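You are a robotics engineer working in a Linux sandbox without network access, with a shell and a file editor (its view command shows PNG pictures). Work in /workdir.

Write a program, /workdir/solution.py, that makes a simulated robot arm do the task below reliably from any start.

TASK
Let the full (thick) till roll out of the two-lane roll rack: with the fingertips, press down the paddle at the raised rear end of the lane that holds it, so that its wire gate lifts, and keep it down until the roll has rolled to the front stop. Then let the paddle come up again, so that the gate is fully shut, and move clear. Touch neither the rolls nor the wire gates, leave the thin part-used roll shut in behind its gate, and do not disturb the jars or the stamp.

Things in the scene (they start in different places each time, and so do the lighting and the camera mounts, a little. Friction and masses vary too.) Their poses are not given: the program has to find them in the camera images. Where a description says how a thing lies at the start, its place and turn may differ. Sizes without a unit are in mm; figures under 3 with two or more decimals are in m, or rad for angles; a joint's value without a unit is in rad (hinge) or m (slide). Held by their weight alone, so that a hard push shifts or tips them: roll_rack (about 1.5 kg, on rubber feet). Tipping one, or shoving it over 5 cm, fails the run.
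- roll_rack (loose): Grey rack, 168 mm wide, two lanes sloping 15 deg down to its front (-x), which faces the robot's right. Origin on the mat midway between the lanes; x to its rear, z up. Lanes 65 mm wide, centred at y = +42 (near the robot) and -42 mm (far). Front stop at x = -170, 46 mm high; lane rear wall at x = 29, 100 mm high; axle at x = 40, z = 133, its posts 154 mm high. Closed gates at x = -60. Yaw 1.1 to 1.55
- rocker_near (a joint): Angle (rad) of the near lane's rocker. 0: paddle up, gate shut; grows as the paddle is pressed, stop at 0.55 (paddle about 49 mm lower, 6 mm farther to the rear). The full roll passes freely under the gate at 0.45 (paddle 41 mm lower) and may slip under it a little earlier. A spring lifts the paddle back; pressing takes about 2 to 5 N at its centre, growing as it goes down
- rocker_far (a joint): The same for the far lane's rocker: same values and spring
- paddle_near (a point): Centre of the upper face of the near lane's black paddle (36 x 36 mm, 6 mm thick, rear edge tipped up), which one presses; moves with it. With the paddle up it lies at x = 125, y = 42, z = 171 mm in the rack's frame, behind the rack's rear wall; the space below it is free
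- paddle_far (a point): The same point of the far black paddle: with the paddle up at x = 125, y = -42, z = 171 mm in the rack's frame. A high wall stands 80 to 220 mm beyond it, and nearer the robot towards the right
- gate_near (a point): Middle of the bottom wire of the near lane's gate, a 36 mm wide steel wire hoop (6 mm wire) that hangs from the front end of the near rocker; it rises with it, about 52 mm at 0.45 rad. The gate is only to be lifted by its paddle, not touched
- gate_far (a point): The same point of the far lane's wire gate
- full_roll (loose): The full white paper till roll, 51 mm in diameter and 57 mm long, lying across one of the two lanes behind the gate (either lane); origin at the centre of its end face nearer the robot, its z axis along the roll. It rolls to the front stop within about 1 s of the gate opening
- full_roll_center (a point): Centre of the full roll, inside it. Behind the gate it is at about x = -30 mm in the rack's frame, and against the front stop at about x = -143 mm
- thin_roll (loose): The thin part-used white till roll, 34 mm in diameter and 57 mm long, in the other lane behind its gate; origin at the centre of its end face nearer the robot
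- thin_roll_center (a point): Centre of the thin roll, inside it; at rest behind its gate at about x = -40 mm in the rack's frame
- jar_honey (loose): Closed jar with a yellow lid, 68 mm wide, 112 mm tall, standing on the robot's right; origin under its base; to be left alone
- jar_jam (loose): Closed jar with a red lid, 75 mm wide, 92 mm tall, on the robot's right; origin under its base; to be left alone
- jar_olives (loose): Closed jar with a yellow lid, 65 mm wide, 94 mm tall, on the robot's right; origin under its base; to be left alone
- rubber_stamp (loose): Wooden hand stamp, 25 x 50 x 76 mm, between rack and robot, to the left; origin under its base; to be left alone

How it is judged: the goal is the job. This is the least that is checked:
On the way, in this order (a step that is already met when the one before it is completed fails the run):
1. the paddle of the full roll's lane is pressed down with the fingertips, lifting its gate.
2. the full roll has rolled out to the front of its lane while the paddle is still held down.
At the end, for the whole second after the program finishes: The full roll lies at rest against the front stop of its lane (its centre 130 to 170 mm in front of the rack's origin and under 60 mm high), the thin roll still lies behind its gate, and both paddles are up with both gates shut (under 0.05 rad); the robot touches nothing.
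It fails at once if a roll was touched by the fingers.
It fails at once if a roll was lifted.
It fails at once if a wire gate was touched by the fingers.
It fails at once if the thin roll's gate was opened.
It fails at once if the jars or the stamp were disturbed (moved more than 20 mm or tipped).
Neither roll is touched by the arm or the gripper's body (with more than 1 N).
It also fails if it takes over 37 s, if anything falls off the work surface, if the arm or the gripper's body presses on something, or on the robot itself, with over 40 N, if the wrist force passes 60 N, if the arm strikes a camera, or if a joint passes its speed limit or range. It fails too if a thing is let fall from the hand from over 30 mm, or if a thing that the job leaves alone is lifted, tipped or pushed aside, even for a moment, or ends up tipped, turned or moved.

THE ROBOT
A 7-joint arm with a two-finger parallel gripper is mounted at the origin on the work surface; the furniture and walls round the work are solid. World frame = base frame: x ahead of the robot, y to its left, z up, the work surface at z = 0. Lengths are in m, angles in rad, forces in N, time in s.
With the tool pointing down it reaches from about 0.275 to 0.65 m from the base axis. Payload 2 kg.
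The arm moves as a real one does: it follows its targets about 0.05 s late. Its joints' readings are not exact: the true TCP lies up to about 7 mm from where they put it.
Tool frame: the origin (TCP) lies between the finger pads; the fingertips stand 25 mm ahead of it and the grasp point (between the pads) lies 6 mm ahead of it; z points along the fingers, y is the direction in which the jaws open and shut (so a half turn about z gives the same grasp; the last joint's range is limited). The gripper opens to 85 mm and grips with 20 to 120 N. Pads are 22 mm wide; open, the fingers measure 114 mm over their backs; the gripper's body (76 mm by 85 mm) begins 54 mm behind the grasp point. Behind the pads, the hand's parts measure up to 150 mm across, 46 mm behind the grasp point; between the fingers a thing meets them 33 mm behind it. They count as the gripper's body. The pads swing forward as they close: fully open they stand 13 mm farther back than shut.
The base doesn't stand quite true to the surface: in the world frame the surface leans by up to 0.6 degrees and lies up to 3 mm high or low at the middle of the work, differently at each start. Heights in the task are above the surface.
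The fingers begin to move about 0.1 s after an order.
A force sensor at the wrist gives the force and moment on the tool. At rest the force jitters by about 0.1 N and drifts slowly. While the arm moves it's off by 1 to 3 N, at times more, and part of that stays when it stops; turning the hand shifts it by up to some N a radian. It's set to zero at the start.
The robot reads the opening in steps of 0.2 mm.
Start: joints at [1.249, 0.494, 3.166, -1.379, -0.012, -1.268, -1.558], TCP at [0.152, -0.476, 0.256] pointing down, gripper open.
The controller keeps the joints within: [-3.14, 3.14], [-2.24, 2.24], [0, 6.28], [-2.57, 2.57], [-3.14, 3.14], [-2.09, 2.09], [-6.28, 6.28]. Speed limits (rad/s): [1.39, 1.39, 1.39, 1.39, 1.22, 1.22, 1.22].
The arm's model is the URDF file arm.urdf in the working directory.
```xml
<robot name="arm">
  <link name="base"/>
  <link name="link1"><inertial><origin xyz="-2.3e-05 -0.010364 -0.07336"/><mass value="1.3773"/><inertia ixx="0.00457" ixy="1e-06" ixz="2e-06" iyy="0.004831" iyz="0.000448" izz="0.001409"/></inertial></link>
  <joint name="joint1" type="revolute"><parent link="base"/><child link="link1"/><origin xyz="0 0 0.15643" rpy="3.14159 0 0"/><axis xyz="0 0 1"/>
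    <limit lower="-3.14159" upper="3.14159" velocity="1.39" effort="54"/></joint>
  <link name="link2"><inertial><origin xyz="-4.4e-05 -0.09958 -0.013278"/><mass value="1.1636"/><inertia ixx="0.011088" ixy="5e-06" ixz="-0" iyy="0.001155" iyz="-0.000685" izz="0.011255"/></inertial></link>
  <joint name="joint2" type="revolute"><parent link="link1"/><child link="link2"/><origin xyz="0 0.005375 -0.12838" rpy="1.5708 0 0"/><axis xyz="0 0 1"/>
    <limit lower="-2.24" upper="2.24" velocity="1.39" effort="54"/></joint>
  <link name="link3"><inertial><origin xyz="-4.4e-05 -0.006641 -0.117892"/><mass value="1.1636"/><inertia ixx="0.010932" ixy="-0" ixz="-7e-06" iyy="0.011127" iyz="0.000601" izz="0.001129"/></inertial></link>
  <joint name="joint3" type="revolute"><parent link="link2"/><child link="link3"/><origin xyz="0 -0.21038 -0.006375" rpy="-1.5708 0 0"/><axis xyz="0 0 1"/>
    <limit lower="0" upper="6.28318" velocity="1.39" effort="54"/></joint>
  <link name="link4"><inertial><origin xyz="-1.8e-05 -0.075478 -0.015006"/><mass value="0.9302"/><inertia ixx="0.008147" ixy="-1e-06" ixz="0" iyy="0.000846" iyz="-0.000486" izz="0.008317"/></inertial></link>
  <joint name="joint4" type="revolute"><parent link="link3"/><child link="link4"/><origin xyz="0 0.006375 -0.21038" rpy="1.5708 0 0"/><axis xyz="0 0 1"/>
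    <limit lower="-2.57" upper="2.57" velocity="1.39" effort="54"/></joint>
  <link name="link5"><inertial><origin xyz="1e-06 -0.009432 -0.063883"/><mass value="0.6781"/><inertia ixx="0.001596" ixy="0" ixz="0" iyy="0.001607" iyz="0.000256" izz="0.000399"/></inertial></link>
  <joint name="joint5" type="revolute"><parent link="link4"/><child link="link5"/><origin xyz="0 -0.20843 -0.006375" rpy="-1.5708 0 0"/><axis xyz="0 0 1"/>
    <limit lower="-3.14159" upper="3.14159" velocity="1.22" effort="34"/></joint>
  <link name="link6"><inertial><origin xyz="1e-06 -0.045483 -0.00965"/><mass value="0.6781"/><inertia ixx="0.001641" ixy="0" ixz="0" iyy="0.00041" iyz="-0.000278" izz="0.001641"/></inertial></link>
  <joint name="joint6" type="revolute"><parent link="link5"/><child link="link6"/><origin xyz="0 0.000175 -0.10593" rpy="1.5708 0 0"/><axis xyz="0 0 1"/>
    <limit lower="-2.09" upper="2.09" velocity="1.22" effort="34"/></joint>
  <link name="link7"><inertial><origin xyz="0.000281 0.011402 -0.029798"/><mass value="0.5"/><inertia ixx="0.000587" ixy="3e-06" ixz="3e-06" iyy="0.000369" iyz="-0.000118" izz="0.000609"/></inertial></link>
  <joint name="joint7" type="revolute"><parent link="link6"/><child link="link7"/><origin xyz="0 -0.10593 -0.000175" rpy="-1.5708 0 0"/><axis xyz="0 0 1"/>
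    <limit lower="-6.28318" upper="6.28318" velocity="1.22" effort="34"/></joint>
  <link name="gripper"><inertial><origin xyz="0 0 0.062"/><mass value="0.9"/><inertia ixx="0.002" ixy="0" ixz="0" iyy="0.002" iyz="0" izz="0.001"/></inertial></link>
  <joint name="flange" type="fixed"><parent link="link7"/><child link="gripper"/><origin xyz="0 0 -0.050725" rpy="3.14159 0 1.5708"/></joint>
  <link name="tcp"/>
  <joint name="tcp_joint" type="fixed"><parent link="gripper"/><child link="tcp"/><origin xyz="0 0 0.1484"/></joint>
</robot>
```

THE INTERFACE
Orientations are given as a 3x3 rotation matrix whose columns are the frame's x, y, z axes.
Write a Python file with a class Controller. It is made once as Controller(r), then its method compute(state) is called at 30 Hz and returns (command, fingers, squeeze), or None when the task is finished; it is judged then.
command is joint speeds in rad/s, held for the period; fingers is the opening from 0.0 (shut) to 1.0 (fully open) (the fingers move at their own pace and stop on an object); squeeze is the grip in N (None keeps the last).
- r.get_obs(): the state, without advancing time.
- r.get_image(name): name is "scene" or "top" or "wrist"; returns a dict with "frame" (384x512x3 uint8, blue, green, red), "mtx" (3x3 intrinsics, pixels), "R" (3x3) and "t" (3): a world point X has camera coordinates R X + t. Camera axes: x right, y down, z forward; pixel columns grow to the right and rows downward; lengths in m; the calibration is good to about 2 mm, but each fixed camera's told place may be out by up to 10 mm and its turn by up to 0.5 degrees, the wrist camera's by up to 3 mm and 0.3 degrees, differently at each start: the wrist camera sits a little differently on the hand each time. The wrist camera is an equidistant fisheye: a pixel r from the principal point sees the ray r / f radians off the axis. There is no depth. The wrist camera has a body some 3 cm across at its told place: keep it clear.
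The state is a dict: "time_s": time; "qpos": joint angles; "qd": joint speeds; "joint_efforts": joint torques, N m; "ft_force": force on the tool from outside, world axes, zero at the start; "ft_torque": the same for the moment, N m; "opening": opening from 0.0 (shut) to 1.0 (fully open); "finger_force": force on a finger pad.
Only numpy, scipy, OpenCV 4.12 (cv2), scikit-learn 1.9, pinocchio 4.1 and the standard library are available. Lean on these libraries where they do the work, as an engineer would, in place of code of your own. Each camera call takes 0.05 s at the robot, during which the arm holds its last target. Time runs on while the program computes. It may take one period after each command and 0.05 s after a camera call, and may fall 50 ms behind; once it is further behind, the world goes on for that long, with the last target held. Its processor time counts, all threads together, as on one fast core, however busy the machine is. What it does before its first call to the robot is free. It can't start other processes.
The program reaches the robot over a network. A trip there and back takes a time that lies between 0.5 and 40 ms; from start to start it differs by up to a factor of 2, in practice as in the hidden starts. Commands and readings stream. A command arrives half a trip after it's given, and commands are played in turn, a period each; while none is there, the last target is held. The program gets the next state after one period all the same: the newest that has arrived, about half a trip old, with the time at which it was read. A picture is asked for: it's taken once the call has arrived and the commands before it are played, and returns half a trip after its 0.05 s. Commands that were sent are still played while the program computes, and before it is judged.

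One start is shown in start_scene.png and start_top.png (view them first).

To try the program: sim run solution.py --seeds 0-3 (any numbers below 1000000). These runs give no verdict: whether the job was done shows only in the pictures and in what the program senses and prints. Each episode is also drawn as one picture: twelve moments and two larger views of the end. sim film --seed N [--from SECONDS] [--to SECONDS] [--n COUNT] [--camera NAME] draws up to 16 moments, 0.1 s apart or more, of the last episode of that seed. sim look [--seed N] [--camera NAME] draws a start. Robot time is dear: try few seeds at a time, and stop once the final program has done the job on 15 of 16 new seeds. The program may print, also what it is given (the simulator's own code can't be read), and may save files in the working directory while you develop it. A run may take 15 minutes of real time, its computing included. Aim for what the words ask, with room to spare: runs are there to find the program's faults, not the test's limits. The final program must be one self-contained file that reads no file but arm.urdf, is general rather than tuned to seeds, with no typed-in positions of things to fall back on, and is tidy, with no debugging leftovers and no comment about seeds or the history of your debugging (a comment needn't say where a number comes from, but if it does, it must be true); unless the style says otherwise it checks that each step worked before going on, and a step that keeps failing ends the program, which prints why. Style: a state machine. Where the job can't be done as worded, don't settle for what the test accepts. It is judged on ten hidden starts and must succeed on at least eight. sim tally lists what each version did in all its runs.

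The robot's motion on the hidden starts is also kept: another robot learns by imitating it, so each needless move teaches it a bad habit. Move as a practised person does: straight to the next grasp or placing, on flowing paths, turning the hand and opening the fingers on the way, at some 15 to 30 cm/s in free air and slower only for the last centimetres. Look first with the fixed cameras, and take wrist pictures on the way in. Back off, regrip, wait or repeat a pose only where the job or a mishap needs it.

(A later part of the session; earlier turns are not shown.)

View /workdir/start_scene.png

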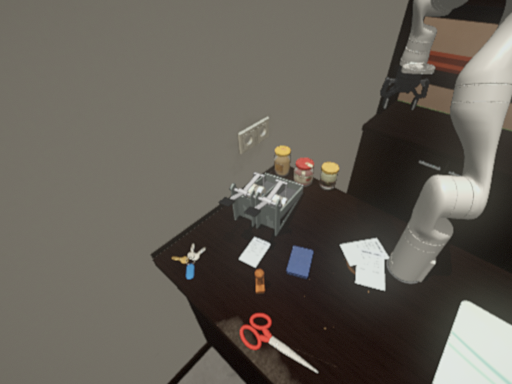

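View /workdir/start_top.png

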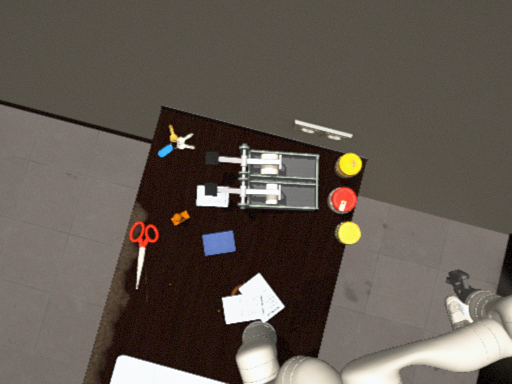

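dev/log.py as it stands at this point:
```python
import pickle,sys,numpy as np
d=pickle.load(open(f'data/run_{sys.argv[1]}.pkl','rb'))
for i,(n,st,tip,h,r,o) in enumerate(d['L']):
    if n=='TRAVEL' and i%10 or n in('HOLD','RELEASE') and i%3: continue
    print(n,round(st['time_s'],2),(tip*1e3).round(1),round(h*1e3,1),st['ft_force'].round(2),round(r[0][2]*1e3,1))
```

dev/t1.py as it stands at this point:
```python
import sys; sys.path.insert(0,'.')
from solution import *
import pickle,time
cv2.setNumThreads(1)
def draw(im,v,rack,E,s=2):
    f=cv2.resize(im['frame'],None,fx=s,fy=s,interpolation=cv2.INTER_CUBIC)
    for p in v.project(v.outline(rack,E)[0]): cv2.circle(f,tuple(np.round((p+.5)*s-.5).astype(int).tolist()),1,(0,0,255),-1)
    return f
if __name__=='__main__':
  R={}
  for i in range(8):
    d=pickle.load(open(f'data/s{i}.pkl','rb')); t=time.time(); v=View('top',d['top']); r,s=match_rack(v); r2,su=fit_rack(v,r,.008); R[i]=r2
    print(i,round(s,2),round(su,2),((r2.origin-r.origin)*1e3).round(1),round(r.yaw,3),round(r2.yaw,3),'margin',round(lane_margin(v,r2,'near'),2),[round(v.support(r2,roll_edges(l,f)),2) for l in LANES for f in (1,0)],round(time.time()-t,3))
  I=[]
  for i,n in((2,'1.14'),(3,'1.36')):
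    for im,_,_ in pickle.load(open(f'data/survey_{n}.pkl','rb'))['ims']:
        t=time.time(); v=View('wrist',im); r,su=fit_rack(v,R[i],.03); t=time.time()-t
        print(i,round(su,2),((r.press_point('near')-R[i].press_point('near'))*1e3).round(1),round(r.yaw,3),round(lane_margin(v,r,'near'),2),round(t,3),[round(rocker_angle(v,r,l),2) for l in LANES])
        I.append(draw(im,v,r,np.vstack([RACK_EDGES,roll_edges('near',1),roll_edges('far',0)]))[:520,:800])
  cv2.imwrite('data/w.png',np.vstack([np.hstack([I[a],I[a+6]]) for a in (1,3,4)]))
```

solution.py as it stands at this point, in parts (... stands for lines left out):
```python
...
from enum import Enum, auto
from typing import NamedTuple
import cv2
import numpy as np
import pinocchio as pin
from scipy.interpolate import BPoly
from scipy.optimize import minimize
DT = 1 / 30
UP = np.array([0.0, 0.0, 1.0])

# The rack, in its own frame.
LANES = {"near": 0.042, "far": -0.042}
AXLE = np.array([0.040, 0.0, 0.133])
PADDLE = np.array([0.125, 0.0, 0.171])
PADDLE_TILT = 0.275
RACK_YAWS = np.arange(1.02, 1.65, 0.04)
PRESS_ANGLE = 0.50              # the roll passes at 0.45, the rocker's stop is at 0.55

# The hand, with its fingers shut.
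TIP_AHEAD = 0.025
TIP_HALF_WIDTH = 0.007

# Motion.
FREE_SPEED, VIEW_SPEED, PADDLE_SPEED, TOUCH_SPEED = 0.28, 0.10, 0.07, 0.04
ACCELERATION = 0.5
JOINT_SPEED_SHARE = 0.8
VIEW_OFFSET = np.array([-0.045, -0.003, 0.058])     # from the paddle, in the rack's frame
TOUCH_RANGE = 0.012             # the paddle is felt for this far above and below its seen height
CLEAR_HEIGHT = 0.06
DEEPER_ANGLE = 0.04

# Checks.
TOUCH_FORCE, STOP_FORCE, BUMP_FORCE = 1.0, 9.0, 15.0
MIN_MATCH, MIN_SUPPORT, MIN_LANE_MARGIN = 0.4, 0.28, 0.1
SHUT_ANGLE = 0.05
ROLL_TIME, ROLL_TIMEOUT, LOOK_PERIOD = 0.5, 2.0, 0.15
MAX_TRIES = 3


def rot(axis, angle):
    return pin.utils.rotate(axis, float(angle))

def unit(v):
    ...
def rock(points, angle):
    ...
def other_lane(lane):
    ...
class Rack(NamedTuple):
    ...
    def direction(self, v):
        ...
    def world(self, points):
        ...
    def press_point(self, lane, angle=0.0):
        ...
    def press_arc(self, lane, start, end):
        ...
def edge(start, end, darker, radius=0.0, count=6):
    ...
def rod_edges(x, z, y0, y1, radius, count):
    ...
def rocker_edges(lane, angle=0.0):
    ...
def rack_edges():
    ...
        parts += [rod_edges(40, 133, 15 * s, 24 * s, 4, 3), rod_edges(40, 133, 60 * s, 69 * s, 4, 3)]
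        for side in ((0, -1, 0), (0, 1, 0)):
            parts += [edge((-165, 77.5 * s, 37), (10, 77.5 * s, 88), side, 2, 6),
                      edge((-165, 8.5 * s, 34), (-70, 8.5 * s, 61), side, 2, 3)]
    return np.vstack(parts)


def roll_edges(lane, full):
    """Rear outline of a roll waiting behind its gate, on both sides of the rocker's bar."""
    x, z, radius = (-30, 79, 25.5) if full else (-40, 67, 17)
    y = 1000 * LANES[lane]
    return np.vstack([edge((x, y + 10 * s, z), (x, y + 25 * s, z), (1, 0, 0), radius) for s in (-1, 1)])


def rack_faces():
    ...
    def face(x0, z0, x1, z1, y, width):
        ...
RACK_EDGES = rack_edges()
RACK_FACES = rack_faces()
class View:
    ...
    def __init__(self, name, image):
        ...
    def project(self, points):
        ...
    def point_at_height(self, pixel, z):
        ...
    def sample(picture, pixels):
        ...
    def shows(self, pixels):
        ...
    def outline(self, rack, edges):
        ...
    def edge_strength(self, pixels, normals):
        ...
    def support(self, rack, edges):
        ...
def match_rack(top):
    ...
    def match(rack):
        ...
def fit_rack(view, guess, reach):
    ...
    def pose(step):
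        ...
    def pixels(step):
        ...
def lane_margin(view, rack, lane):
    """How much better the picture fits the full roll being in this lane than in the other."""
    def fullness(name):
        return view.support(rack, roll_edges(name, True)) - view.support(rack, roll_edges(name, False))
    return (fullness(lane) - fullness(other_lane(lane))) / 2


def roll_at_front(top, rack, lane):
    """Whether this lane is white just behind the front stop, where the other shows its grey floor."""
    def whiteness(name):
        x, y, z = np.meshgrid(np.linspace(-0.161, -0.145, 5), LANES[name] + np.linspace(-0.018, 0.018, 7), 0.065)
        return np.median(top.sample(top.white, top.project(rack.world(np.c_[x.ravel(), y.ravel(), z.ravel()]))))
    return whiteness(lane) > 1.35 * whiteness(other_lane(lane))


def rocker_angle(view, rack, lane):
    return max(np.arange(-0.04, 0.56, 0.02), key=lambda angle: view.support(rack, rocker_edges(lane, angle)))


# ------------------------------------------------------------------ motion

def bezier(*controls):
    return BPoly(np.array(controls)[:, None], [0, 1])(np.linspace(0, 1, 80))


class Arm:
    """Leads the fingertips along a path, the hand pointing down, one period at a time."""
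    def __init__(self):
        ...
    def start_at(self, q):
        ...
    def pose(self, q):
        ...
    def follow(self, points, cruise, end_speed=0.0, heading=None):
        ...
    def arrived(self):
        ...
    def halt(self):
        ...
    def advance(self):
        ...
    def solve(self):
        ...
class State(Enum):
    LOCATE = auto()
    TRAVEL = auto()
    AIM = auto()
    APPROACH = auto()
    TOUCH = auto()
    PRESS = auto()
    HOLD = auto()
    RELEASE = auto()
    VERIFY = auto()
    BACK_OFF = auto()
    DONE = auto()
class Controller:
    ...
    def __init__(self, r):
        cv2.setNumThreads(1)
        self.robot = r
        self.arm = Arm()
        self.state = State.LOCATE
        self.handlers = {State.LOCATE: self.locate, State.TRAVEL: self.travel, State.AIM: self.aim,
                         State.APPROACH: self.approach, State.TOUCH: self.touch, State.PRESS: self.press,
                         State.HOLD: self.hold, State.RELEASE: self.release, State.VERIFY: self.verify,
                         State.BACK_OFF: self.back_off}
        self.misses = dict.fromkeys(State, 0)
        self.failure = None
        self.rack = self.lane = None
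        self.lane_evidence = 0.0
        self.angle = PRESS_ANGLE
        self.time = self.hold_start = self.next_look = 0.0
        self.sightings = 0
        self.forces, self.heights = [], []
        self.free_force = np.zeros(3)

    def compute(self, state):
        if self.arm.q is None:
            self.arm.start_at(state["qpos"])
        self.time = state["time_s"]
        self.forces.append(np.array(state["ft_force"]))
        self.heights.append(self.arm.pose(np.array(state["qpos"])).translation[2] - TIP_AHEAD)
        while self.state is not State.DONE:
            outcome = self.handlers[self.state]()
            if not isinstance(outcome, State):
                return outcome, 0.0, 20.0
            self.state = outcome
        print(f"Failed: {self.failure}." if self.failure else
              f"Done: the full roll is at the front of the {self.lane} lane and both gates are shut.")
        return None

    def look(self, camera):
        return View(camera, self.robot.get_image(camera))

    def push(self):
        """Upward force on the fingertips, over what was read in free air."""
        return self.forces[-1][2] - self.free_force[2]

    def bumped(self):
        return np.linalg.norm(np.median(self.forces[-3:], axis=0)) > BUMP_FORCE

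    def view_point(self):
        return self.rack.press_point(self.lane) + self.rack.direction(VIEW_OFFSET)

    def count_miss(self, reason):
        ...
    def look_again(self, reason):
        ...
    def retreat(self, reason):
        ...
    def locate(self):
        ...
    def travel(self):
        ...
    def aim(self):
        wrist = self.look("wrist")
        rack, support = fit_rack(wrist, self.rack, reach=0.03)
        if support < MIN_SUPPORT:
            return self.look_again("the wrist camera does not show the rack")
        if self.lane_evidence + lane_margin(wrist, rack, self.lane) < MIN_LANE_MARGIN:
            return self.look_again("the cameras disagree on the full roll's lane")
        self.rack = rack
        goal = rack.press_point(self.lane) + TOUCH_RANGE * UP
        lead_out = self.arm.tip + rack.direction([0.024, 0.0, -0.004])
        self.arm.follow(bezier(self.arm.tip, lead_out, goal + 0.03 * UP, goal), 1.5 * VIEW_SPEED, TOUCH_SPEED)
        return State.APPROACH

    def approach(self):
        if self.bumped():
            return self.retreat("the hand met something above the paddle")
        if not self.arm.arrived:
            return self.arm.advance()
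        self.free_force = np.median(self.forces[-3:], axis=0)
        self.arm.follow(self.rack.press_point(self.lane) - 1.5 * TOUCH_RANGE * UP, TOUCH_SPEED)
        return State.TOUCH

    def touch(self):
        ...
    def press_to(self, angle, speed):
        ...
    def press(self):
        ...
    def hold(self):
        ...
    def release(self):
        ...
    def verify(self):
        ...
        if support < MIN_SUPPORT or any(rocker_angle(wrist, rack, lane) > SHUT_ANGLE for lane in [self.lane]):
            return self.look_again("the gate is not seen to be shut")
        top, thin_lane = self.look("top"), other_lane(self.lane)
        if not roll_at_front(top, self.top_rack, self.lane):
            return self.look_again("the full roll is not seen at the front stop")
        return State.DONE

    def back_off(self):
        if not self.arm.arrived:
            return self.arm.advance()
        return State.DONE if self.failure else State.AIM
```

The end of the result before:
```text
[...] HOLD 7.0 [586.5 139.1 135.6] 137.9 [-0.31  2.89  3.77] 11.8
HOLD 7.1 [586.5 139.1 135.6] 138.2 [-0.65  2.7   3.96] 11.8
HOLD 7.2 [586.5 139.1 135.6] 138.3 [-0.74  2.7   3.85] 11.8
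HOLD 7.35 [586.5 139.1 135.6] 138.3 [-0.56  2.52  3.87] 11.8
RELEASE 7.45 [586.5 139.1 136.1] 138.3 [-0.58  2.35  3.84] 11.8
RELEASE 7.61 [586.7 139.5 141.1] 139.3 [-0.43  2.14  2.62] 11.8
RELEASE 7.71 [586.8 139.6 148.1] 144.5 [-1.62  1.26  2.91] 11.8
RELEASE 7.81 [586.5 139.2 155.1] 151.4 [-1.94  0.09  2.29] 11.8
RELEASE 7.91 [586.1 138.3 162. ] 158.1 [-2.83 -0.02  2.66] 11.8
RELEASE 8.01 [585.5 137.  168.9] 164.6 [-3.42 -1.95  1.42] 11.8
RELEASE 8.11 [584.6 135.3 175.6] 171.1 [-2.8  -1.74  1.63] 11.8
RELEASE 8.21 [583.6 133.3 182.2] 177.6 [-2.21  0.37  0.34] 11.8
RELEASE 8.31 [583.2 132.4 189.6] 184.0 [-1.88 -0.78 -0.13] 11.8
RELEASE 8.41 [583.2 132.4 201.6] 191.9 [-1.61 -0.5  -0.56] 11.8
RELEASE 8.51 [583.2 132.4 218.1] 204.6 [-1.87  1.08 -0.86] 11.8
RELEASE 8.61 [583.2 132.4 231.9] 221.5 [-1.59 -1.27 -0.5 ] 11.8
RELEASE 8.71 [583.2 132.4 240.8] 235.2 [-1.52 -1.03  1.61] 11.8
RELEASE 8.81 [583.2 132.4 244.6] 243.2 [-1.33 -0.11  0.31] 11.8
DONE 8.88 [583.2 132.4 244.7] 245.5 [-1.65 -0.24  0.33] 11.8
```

```bash
cd /workdir; python3 dev/log.py 48247 | sed -n '24,85p'
```

View /workdir/pics/film_12_1.png

```bash
cd /workdir; sim film --seed 1 --from 3.5 --to 6.2 --n 12 --camera wrist
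```

```text
APPROACH 3.48 [438.3 203.2 186.3] 190.9 [ 0.83  1.8  -0.8 ] 1.5
TOUCH 3.51 [438.3 203.2 185. ] 188.2 [-0.07  1.68 -0.68] 1.5
TOUCH 3.54 [438.3 203.2 183.6] 186.1 [-0.04  1.48 -1.34] 1.5
TOUCH 3.58 [438.3 203.2 182.3] 184.5 [ 0.48  1.5  -0.75] 1.5
TOUCH 3.61 [438.3 203.2 181. ] 183.3 [ 0.7   1.6  -0.65] 1.5
TOUCH 3.64 [438.3 203.2 179.6] 182.1 [ 1.    1.4  -0.68] 1.5
TOUCH 3.67 [438.3 203.2 178.3] 180.9 [ 0.34  1.55 -0.31] 1.5
TOUCH 3.71 [438.3 203.2 177. ] 179.7 [ 0.6   1.58 -0.22] 1.5
TOUCH 3.74 [438.3 203.2 175.6] 178.5 [ 1.02  1.71 -0.03] 1.5
TOUCH 3.77 [438.3 203.2 174.3] 177.2 [ 0.7   1.95 -0.12] 1.5
TOUCH 3.81 [438.3 203.2 173. ] 175.9 [ 0.59  1.55 -0.09] 1.5
TOUCH 3.84 [438.3 203.2 171.6] 174.6 [ 0.44  1.83 -0.23] 1.5
TOUCH 3.88 [438.3 203.2 170.3] 173.2 [ 0.31  1.75 -0.41] 1.5
TOUCH 3.91 [438.3 203.2 169. ] 171.9 [-0.07  1.59 -0.06] 1.5
TOUCH 3.94 [438.3 203.2 167.6] 170.6 [ 0.19  1.36 -0.81] 1.5
PRESS 3.98 [438.3 204.3 166.1] 169.3 [-0.2   1.68  0.79] -3.0
PRESS 4.01 [438.3 205.4 164.1] 168.1 [-0.66  2.4   2.78] -3.0
PRESS 4.04 [438.4 206.1 161.9] 166.8 [-0.72  1.13  2.93] -3.0
PRESS 4.08 [438.4 206.8 159.6] 165.2 [-0.84  0.73  2.59] -3.0
PRESS 4.11 [438.4 207.5 157.4] 163.1 [-0.43  0.81  2.47] -3.0
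PRESS 4.14 [438.4 208.  155.1] 160.9 [-0.38  1.18  2.94] -3.0
PRESS 4.17 [438.4 208.6 152.9] 158.6 [-0.66  0.83  2.88] -3.0
PRESS 4.21 [438.5 209.1 150.6] 156.4 [-0.47  0.58  2.68] -3.0
PRESS 4.24 [438.5 209.5 148.3] 154.1 [-0.79  0.78  2.56] -3.0
PRESS 4.28 [438.5 209.9 146. ] 151.8 [-0.4   1.06  3.02] -3.0
PRESS 4.31 [438.5 210.3 143.7] 149.5 [-0.34  0.84  2.84] -3.0
PRESS 4.34 [438.5 210.6 141.4] 147.3 [-0.96  0.82  3.53] -3.0
PRESS 4.38 [438.5 210.9 139.1] 145.0 [-0.56  0.97  4.15] -3.0
PRESS 4.41 [438.5 211.1 136.7] 142.7 [-1.56  1.17  4.69] -3.0
PRESS 4.44 [438.5 211.2 134.4] 140.4 [-1.4   0.75  4.2 ] -3.0
PRESS 4.47 [438.5 211.3 132.1] 138.2 [-1.41  1.05  4.36] -3.0
PRESS 4.51 [438.5 211.3 129.7] 135.9 [-1.48  1.36  4.55] -3.0
PRESS 4.54 [438.5 211.2 127.5] 133.6 [-1.16  1.18  4.86] -3.0
PRESS 4.58 [438.5 211.1 125.8] 131.3 [-1.08  1.15  5.03] -3.0
PRESS 4.61 [438.5 211.  124.7] 129.1 [-1.18  1.23  4.62] -3.0
PRESS 4.64 [438.5 211.  124.2] 127.2 [-0.84  1.33  4.08] -3.0
PRESS 4.67 [438.5 211.  124.2] 125.9 [-1.12  1.2   3.59] -3.0
HOLD 4.71 [438.5 211.  124.2] 125.1 [-0.99  1.18  3.59] -3.0
HOLD 4.81 [438.5 211.  124.2] 124.9 [-1.57  1.49  4.59] -3.0
HOLD 4.91 [438.5 211.  124.2] 125.2 [-1.73  1.37  4.56] -3.0
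HOLD 5.01 [438.5 211.  124.2] 125.2 [-1.82  1.4   4.57] -3.0
HOLD 5.11 [438.5 211.  124.2] 125.3 [-1.68  1.29  4.59] -3.0
HOLD 5.21 [438.5 211.  124.2] 125.3 [-1.71  1.3   4.61] -3.0
HOLD 5.36 [438.5 211.  124.2] 125.3 [-1.75  1.43  4.58] -3.0
RELEASE 5.51 [438.5 211.2 127.5] 125.6 [-1.4   1.46  3.8 ] -3.0
RELEASE 5.61 [438.5 211.2 134.4] 129.7 [-1.1   1.73  3.16] -3.0
RELEASE 5.71 [438.5 210.6 141.3] 136.8 [-1.47  0.7   2.53] -3.0
RELEASE 5.81 [438.5 209.5 148.3] 143.9 [-1.28  0.61  2.78] -3.0
RELEASE 5.91 [438.4 208.1 155.1] 150.8 [-1.08  1.5   2.1 ] -3.0
RELEASE 6.01 [438.4 206.1 161.8] 157.5 [-0.53  0.78  2.41] -3.0
RELEASE 6.11 [438.3 203.8 168.4] 164.1 [-0.21  1.41  1.82] -3.0
RELEASE 6.21 [438.3 203.2 177. ] 170.7 [ 0.48  1.34 -0.1 ] -3.0
RELEASE 6.31 [438.3 203.2 190.6] 179.7 [ 0.61  1.45 -1.33] -3.0
RELEASE 6.41 [438.3 203.2 207.4] 194.3 [0.91 2.3  0.18] -3.0
RELEASE 6.51 [438.3 203.2 220. ] 210.9 [0.74 1.13 0.61] -3.0
RELEASE 6.61 [438.3 203.2 227.5] 222.9 [0.25 1.59 0.14] -3.0
RELEASE 6.71 [438.3 203.2 229.9] 229.3 [-0.2   0.68  1.43] -3.0
DONE 6.74 [438.3 203.2 229.9] 230.3 [0.5  1.1  1.03] -3.0
```

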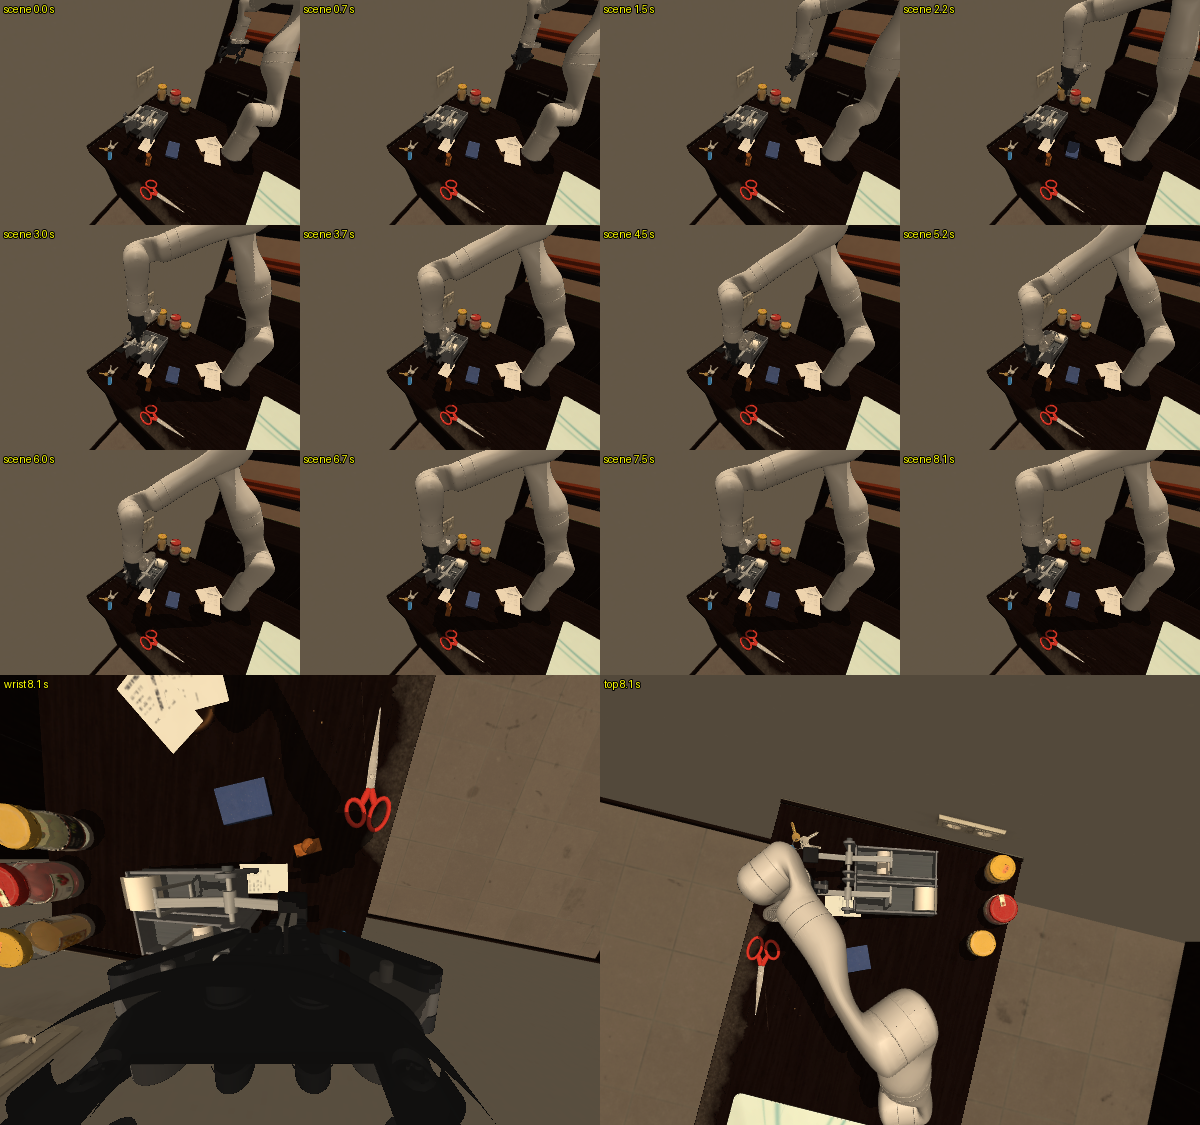

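```text
picture: /workdir/pics/part_0_1.png
```

View /workdir/pics/part_0_1.png

```bash
cd /workdir; cat > dev/t2.py <<'E'
import sys; sys.path.insert(0,'dev')
from t1 import *
I=[]
for k in sys.argv[1:]:
    d=pickle.load(open(f'data/run_{k}.pkl','rb')); row=[]
    for st,c,t,im,r in d['I']:
        if c!='wrist': continue
        v=View(c,im); g=Rack(*r); r,su=fit_rack(v,g,.03)
        print(k,st,round(su,2),(r.press_point(d['lane'])*1e3).round(1),round(r.yaw,3),(v.eye*1e3).round(1),round(rocker_angle(v,r,d['lane']),2))
        row.append(draw(im,v,r,RACK_EDGES)[40:520,:800])
    I.append(np.hstack([row[0],row[-1]]))
cv2.imwrite('data/w.png',np.vstack(I))
E
python3 dev/t2.py 95085 48247
```

View /workdir/data/w.png

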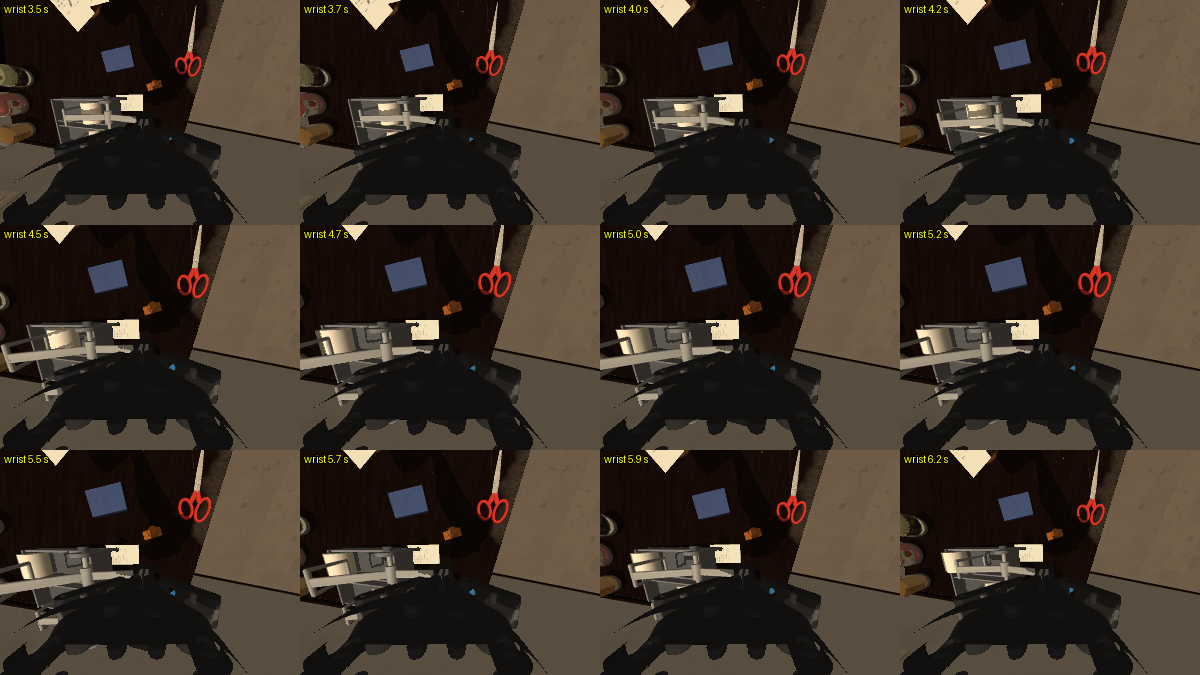

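```text
95085 AIM 0.53 [583.2 132.4 176.5] 1.114 [533.1 115.3 385.4] 0.02
95085 VERIFY 0.5 [583.7 132.9 177.8] 1.116 [543.4 161.6 399.8] 0.02
48247 AIM 0.54 [438.3 203.2 174.5] 1.539 [388.  176.2 385.7] 0.0
48247 VERIFY 0.51 [438.6 204.4 176.5] 1.537 [390.  213.4 384.8] 0.0
```

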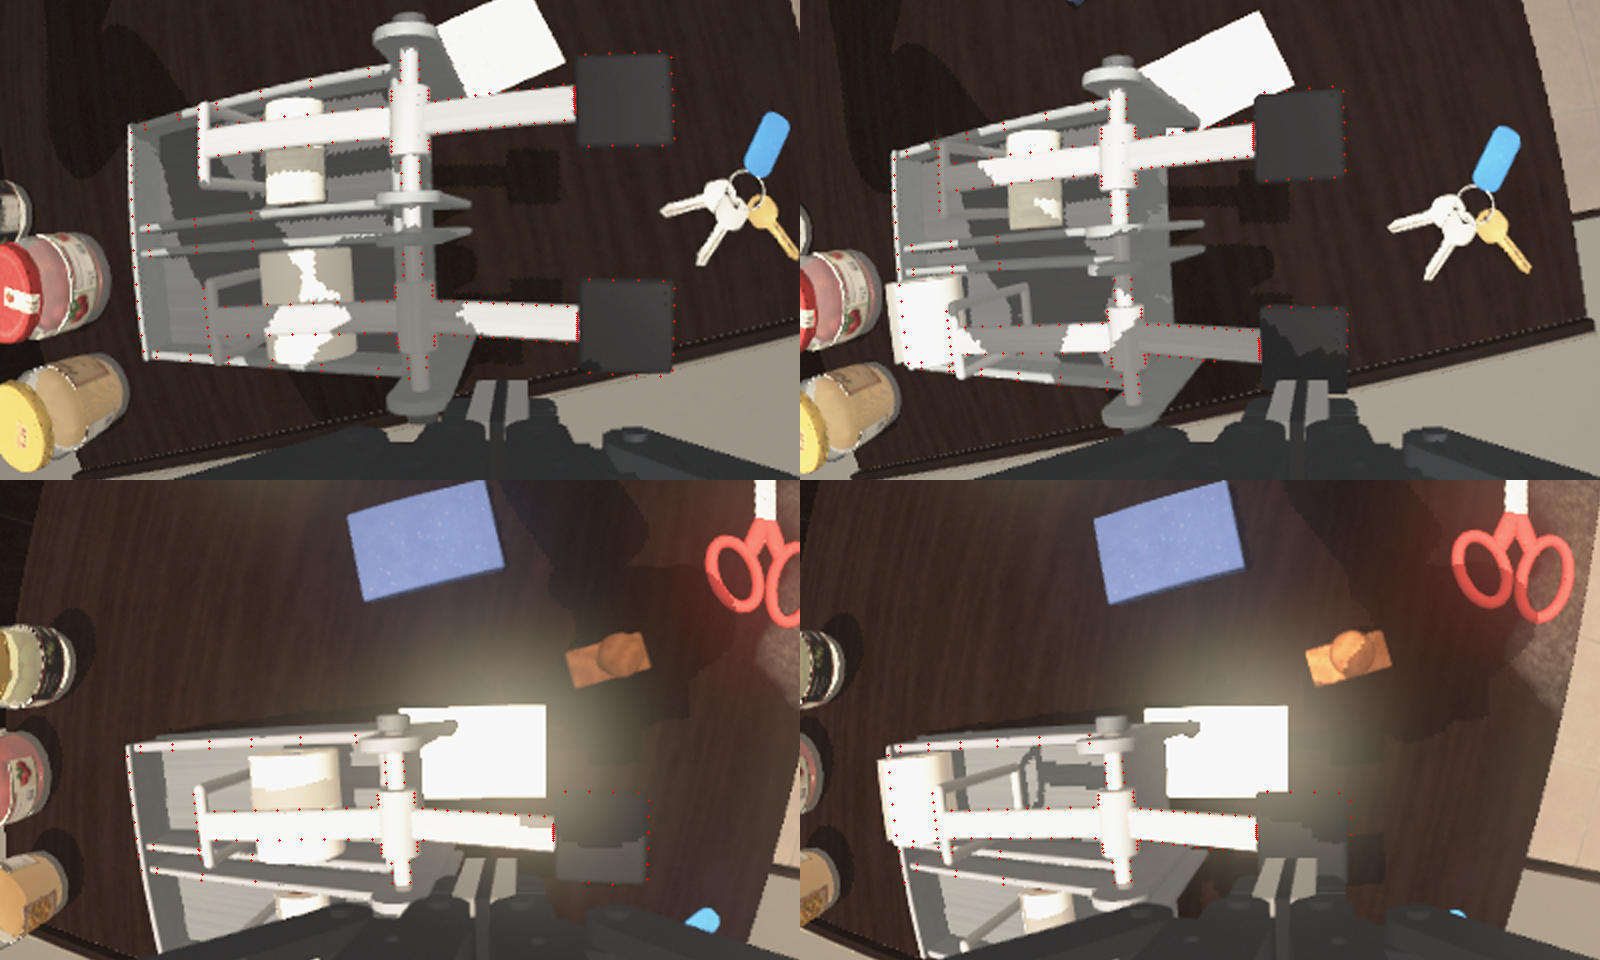

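```bash
cd /workdir; python3 - <<'E'
s=open('solution.py').read()
def rep(a,b):
    global s
    assert s.count(a)==1,a
    s=s.replace(a,b)
def between(a,b,new):
    global s
    i=s.index(a); j=s.index(b,i); s=s[:i]+new+s[j:]
rep("PRESS_ANGLE = 0.50              # the roll passes at 0.45, the rocker's stop is at 0.55\n",
'''PRESS_ANGLE = 0.51              # the roll passes at 0.45, the rocker's stop is at 0.55
SPRING_PRELOAD, SPRING_RATE = 2.0, 60.0     # N and N/m at the paddle

# Places of the rolls in a lane: x, z and radius in mm.
FULL_AT_GATE, FULL_AT_FRONT, THIN_AT_GATE = (-30, 79, 25.5), (-143, 49, 25.5), (-40, 67, 17)
''')
rep("FREE_SPEED, VIEW_SPEED, PADDLE_SPEED, TOUCH_SPEED = 0.28, 0.10, 0.07, 0.04","FREE_SPEED, APPROACH_SPEED, VIEW_SPEED, PADDLE_SPEED, NUDGE_SPEED = 0.28, 0.13, 0.10, 0.06, 0.02")
rep("TOUCH_RANGE = 0.012             # the paddle is felt for this far above and below its seen height\nCLEAR_HEIGHT = 0.06\nDEEPER_ANGLE = 0.04",
'''SLOW_HEIGHT = 0.015             # the steady, slow stroke begins this far above the paddle
TOUCH_ANGLE = 0.28              # by here the paddle has been met, whatever the camera's error
TOUCH_RANGE = 0.008             # how far the felt height may lie from the seen height
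NUDGE_ANGLE = 0.05
CLEAR_HEIGHT = 0.08''')
rep("= 1.0, 9.0, 15.0","= 1.0, 8.0, 15.0")
rep("MIN_MATCH, MIN_SUPPORT, MIN_LANE_MARGIN = 0.4, 0.28, 0.1","MIN_MATCH, MIN_SUPPORT, MIN_ROLL_SUPPORT, MIN_LANE_MARGIN = 0.4, 0.28, 0.2, 0.1")
rep("0.5, 2.0, 0.15","0.5, 1.6, 0.2")
between("def roll_edges","    y = 1000",'''def roll_edges(lane, place):
    """Rear outline of a roll, on both sides of the rocker's bar."""
    x, z, radius = place
''')
rep("view.support(rack, roll_edges(name, True)) - view.support(rack, roll_edges(name, False))","view.support(rack, roll_edges(name, FULL_AT_GATE)) - view.support(rack, roll_edges(name, THIN_AT_GATE))")
between("def roll_at_front","def rocker_angle",'''def roll_at_front(view, rack, lane):
    """Whether the full roll's outline has left the gate and shows at the front stop."""
    at_front, at_gate = (view.support(rack, roll_edges(lane, place)) for place in (FULL_AT_FRONT, FULL_AT_GATE))
    return at_front > max(MIN_ROLL_SUPPORT, at_gate)


''')
rep("def bezier(",'''def contact_height(heights, forces, expected):
    """The height at which the spring's force sets in, from the whole of a steady downward stroke.

    Single readings will not do: while the arm moves they are off by nearly the spring's preload.
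    """
    def misfit(height):
        depth = height - heights
        spring = SPRING_PRELOAD * np.clip(depth / 0.002, 0, 1) + SPRING_RATE * np.maximum(depth, 0)
        return np.var(forces - spring)
    return min(expected + np.linspace(-TOUCH_RANGE, TOUCH_RANGE, 33), key=misfit)


def bezier(''')
rep("        self.rack = self.lane = None\n","        self.lane = None\n        self.rack = None            # the rack where the arm has to find it\n        self.top_rack = None        # the rack where the top camera, with its own error, sees it\n")
rep("        self.free_force = np.zeros(3)\n","        self.stroke_start = 0\n        self.free_force = 0.0\n")
between("    def push(self)","    def bumped",'''    def push(self, periods=1):
        """Upward force on the fingertips in the last periods, over what was read in free air."""
        return np.median(self.forces[-periods:], axis=0)[2] - self.free_force

''')
rep("rack.press_point(self.lane) + TOUCH_RANGE * UP","rack.press_point(self.lane) + SLOW_HEIGHT * UP")
rep("goal + 0.03 * UP, goal), 1.5 * VIEW_SPEED, TOUCH_SPEED)","goal + 0.025 * UP, goal), APPROACH_SPEED, PADDLE_SPEED)")
between("        self.free_force = np.median(self.forces[-3:]","    def back_off",'''        self.stroke_start = len(self.forces)
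        self.free_force = np.median(self.forces[-15:], axis=0)[2]
        self.arm.follow(self.rack.press_arc(self.lane, 0.0, TOUCH_ANGLE), PADDLE_SPEED, PADDLE_SPEED)
        return State.TOUCH

    def touch(self):
        """The first half of the stroke, which shows the paddle's true height."""
        if self.push() > STOP_FORCE:
            return self.retreat("the paddle does not give way")
        if not self.arm.arrived:
            return self.arm.advance()
        seen = self.rack.press_point(self.lane)[2]
        felt = contact_height(np.array(self.heights[self.stroke_start:]),
                              np.array(self.forces[self.stroke_start:])[:, 2], seen)
        self.rack = self.rack._replace(origin=self.rack.origin + (felt - seen) * UP)
        return self.press_to(PRESS_ANGLE, PADDLE_SPEED)

    def press_to(self, angle, speed):
        self.angle = angle
        arc = self.rack.press_arc(self.lane, 0.0, angle)
        self.arm.follow(arc[arc[:, 2] < self.arm.tip[2] - 0.002], speed)
        return State.PRESS

    def press(self):
        if self.push() < STOP_FORCE and not self.arm.arrived:
            return self.arm.advance()
        if self.push(periods=9) < TOUCH_FORCE:
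            return self.retreat("the paddle is not felt under the fingertips")
        self.hold_start, self.next_look, self.sightings = self.time, self.time + ROLL_TIME, 0
        return State.HOLD

    def hold(self):
        if self.time < self.next_look:
            return self.arm.halt()
        self.next_look = self.time + LOOK_PERIOD
        self.sightings = self.sightings + 1 if roll_at_front(self.look("top"), self.top_rack, self.lane) else 0
        if self.sightings >= 2:
            arc = self.rack.press_arc(self.lane, self.angle, 0.0)
            self.arm.follow(np.vstack([arc[arc[:, 2] > self.arm.tip[2]], arc[-1] + CLEAR_HEIGHT * UP]), RELEASE_SPEED)
            return State.RELEASE
        if self.sightings or self.time < self.hold_start + ROLL_TIMEOUT:
            return self.arm.halt()
        reason = "the roll did not come to the front stop"
        if TOUCH_FORCE < self.push() < STOP_FORCE and self.misses[State.HOLD] < MAX_TRIES - 1:
            self.count_miss(reason)
            return self.press_to(self.angle + NUDGE_ANGLE, NUDGE_SPEED)
        return self.retreat(reason)

    def release(self):
        if self.arm.tip[2] > self.rack.press_point(self.lane)[2]:
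            self.arm.cruise = FREE_SPEED
        return State.VERIFY if self.arm.arrived else self.arm.advance()

    def verify(self):
        top = self.look("top")
        if not roll_at_front(top, self.top_rack, self.lane):
            return self.look_again("the full roll is not seen at the front stop")
        if top.support(self.top_rack, roll_edges(other_lane(self.lane), THIN_AT_GATE)) < MIN_ROLL_SUPPORT:
            return self.look_again("the thin roll is not seen behind its gate")
        wrist = self.look("wrist")
        rack, support = fit_rack(wrist, self.rack, reach=0.01)
        if support < MIN_SUPPORT or rocker_angle(wrist, rack, self.lane) > SHUT_ANGLE:
            return self.look_again("the gate is not seen to be shut")
        return State.DONE

''')
rep("FREE_SPEED, APPROACH_SPEED, VIEW_SPEED, PADDLE_SPEED, NUDGE_SPEED = 0.28, 0.13, 0.10, 0.06, 0.02","FREE_SPEED, APPROACH_SPEED, VIEW_SPEED = 0.28, 0.13, 0.10\nPADDLE_SPEED, RELEASE_SPEED, NUDGE_SPEED = 0.06, 0.08, 0.02")
rep("lane and both gates are shut.","lane and its gate is shut again.")
open('solution.py','w').write(s)
E
cat > dev/an.py <<'E'
import sys,glob,os; sys.path.insert(0,'dev')
from t1 import *
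fs=sorted(glob.glob('data/run_*.pkl'),key=os.path.getmtime)[-int(sys.argv[1]):]; T=[]
for f in fs:
    d=pickle.load(open(f,'rb')); lane=d['lane']; L=d['L']
    v=View('top',d['I'][0][3]); r,sc=match_rack(v); tr,su=fit_rack(v,r,.008); o=f"{f[9:-4]:>5} {lane:4} yaw {tr.yaw:.2f} top {sc:.2f} {su:.2f} m {lane_margin(v,tr,lane):.2f}"; W=[]; fr=[]
    for st,c,t,im,r in d['I'][1:]:
        v=View(c,im)
        if c=='wrist':
            r,su=fit_rack(v,Rack(*r),.03 if st=='AIM' else .01); W.append(r.press_point(lane)); o+=f" |{st} {su:.2f} a{rocker_angle(v,r,lane):.2f}"
            if st=='AIM': o+=f" m{lane_margin(v,r,lane):.2f} d{((W[0]-tr.press_point(lane))*1e3).round().astype(int)}"
        else: fr.append(round(v.support(tr,roll_edges(lane,FULL_AT_FRONT)),2)); last=im; lv=v
    H=[l for l in L if l[0]=='HOLD']; felt=Rack(*H[-1][4]).press_point(lane)[2]
    print(o,'front',fr,f"gate {lv.support(tr,roll_edges(lane,FULL_AT_GATE)):.2f} thin {lv.support(tr,roll_edges(other_lane(lane),THIN_AT_GATE)):.2f} felt {1e3*(felt-W[0][2]):.1f} depth {1e3*(felt-H[-1][3]):.1f} F {H[-1][1]['ft_force'][2]:.1f} shift {1e3*np.linalg.norm((W[-1]-W[0])[:2]):.1f} wall {611-1e3*W[0]@[.966,-.256,0]:.0f}")
    c=lv.project(tr.origin).astype(int); a=cv2.resize(last['frame'][c[1]-55:c[1]+65,c[0]-80:c[0]+120],None,fx=2,fy=2,interpolation=cv2.INTER_CUBIC)
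    g=np.full((110,400,3),255,np.uint8); P=np.array([(100+(felt-l[3])*5e3,80-l[1]['ft_force'][2]*10) for l in L if l[0] in('TOUCH','PRESS')]).astype(np.int32)
    cv2.line(g,(100,0),(100,110),(0,0,255)); cv2.line(g,(0,80),(400,80),(180,180,180)); cv2.polylines(g,[P],False,(0,0,0)); cv2.putText(g,f[9:-4]+lane,(2,14),0,.45,(0,0,0)); T.append(np.vstack([a,g]))
while len(T)%4: T.append(T[0]*0)
cv2.imwrite('data/w.png',np.vstack([np.hstack(T[i:i+4]) for i in range(0,len(T),4)]))
E
python3 dev/an.py 2; cat solution.py dev/wrap.py > dev/logged.py; sim run dev/logged.py --seeds 2-7 | grep -v drawn; python3 dev/an.py 6
```

View /workdir/data/w.png

```text
48247 near yaw 1.52 top 0.73 0.59 m 0.48 |AIM 0.54 a0.00 m0.15 d[  3 -10   2] |VERIFY 0.51 a0.00 front [0.65, 0.66, 0.65] gate -0.05 thin 0.57 felt -4.6 depth 44.7 F 4.6 shift 1.3 wall 240
95085 far  yaw 1.10 top 0.65 0.69 m 0.62 |AIM 0.53 a0.02 m0.38 d[-8  4  3] |VERIFY 0.50 a0.02 front [0.0, 0.01, 0.01, -0.0, -0.0, 0.01, 0.0, -0.0, 0.0, -0.01, -0.0, 0.69, 0.69, 0.69] gate -0.10 thin 0.54 felt 8.3 depth 46.5 F 3.7 shift 0.8 wall 82
seed 2: ran (8.15 s)
  peaks (forces smoothed over 0.04 s; joint_speed as a share of its limit): {'wrist_N': 4.38, 'joint_speed': 0.46}
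  printed:
    Done: the full roll is at the front of the near lane and its gate is shut again.
    19636 [('APPROACH', 2.95), ('TOUCH', 3.58), ('PRESS', 4.28), ('HOLD', 4.64), ('RELEASE', 5.36), ('DONE', 6.74)]
seed 3: ran (8.25 s)
  peaks (forces smoothed over 0.04 s; joint_speed as a share of its limit): {'wrist_N': 4.5, 'joint_speed': 0.45}
  printed:
    Done: the full roll is at the front of the near lane and its gate is shut again.
    86665 [('APPROACH', 2.89), ('TOUCH', 3.58), ('PRESS', 4.28), ('HOLD', 4.72), ('RELEASE', 5.44), ('DONE', 6.83)]
seed 4: ran (8.32 s)
  peaks (forces smoothed over 0.04 s; joint_speed as a share of its limit): {'wrist_N': 4.45, 'joint_speed': 0.54}
  printed:
    Done: the full roll is at the front of the far lane and its gate is shut again.
    44526 [('APPROACH', 3.06), ('TOUCH', 3.68), ('PRESS', 4.42), ('HOLD', 4.82), ('RELEASE', 5.52), ('DONE', 6.91)]
seed 5: ran (8.42 s)
  peaks (forces smoothed over 0.04 s; joint_speed as a share of its limit): {'wrist_N': 4.36, 'joint_speed': 0.46}
  printed:
    Done: the full roll is at the front of the near lane and its gate is shut again.
    33795 [('APPROACH', 3.12), ('TOUCH', 3.78), ('PRESS', 4.48), ('HOLD', 4.88), ('RELEASE', 5.61), ('DONE', 7.0)]
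seed 6: ran (8.02 s)
  peaks (forces smoothed over 0.04 s; joint_speed as a share of its limit): {'wrist_N': 4.69, 'joint_speed': 0.45}
  printed:
    Done: the full roll is at the front of the near lane and its gate is shut again.
    54630 [('APPROACH', 2.72), ('TOUCH', 3.38), ('PRESS', 4.08), ('HOLD', 4.51), ('RELEASE', 5.22), ('DONE', 6.62)]
seed 7: ran (8.18 s)
  peaks (forces smoothed over 0.04 s; joint_speed as a share of its limit): {'wrist_N': 4.48, 'joint_speed': 0.46}
  printed:
    Done: the full roll is at the front of the far lane and its gate is shut again.
    34465 [('APPROACH', 2.96), ('TOUCH', 3.58), ('PRESS', 4.28), ('HOLD', 4.68), ('RELEASE', 5.38), ('DONE', 6.78)]
6 run
86665 near yaw 1.37 top 0.80 0.60 m 0.66 |AIM 0.41 a0.00 m0.49 d[-5 11  0] |VERIFY 0.42 a0.00 front [0.67, 0.67, 0.67] gate -0.02 thin 0.62 felt -3.0 depth 45.0 F 3.8 shift 1.6 wall 238
19636 near yaw 1.14 top 0.77 0.62 m 0.60 |AIM 0.52 a0.00 m0.53 d[-11   0  -1] |VERIFY 0.51 a0.00 front [0.74, 0.74, 0.77] gate 0.23 thin 0.59 felt 0.0 depth 45.1 F 4.3 shift 0.7 wall 214
33795 near yaw 1.22 top 0.71 0.72 m 0.57 |AIM 0.57 a-0.02 m0.47 d[-5  7  0] |VERIFY 0.60 a0.00 front [0.69, 0.69, 0.68] gate -0.01 thin 0.58 felt -1.5 depth 44.7 F 4.2 shift 0.5 wall 180
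44526 far  yaw 1.13 top 0.68 0.70 m 0.60 |AIM 0.50 a-0.02 m0.33 d[4 3 1] |VERIFY 0.52 a0.02 front [0.64, 0.64, 0.64] gate 0.02 thin 0.68 felt -2.5 depth 44.3 F 4.2 shift 1.1 wall 76
54630 near yaw 1.28 top 0.67 0.68 m 0.62 |AIM 0.63 a0.00 m0.46 d[-3  9  5] |VERIFY 0.61 a0.00 front [0.67, 0.67, 0.67] gate -0.00 thin 0.56 felt -4.0 depth 45.2 F 4.2 shift 0.7 wall 195
34465 far  yaw 1.21 top 0.63 0.73 m 0.60 |AIM 0.55 a0.00 m0.50 d[-6  3  1] |VERIFY 0.57 a0.00 front [0.64, 0.64, 0.64] gate 0.05 thin 0.68 felt -0.5 depth 44.5 F 4.5 shift 1.1 wall 88
```

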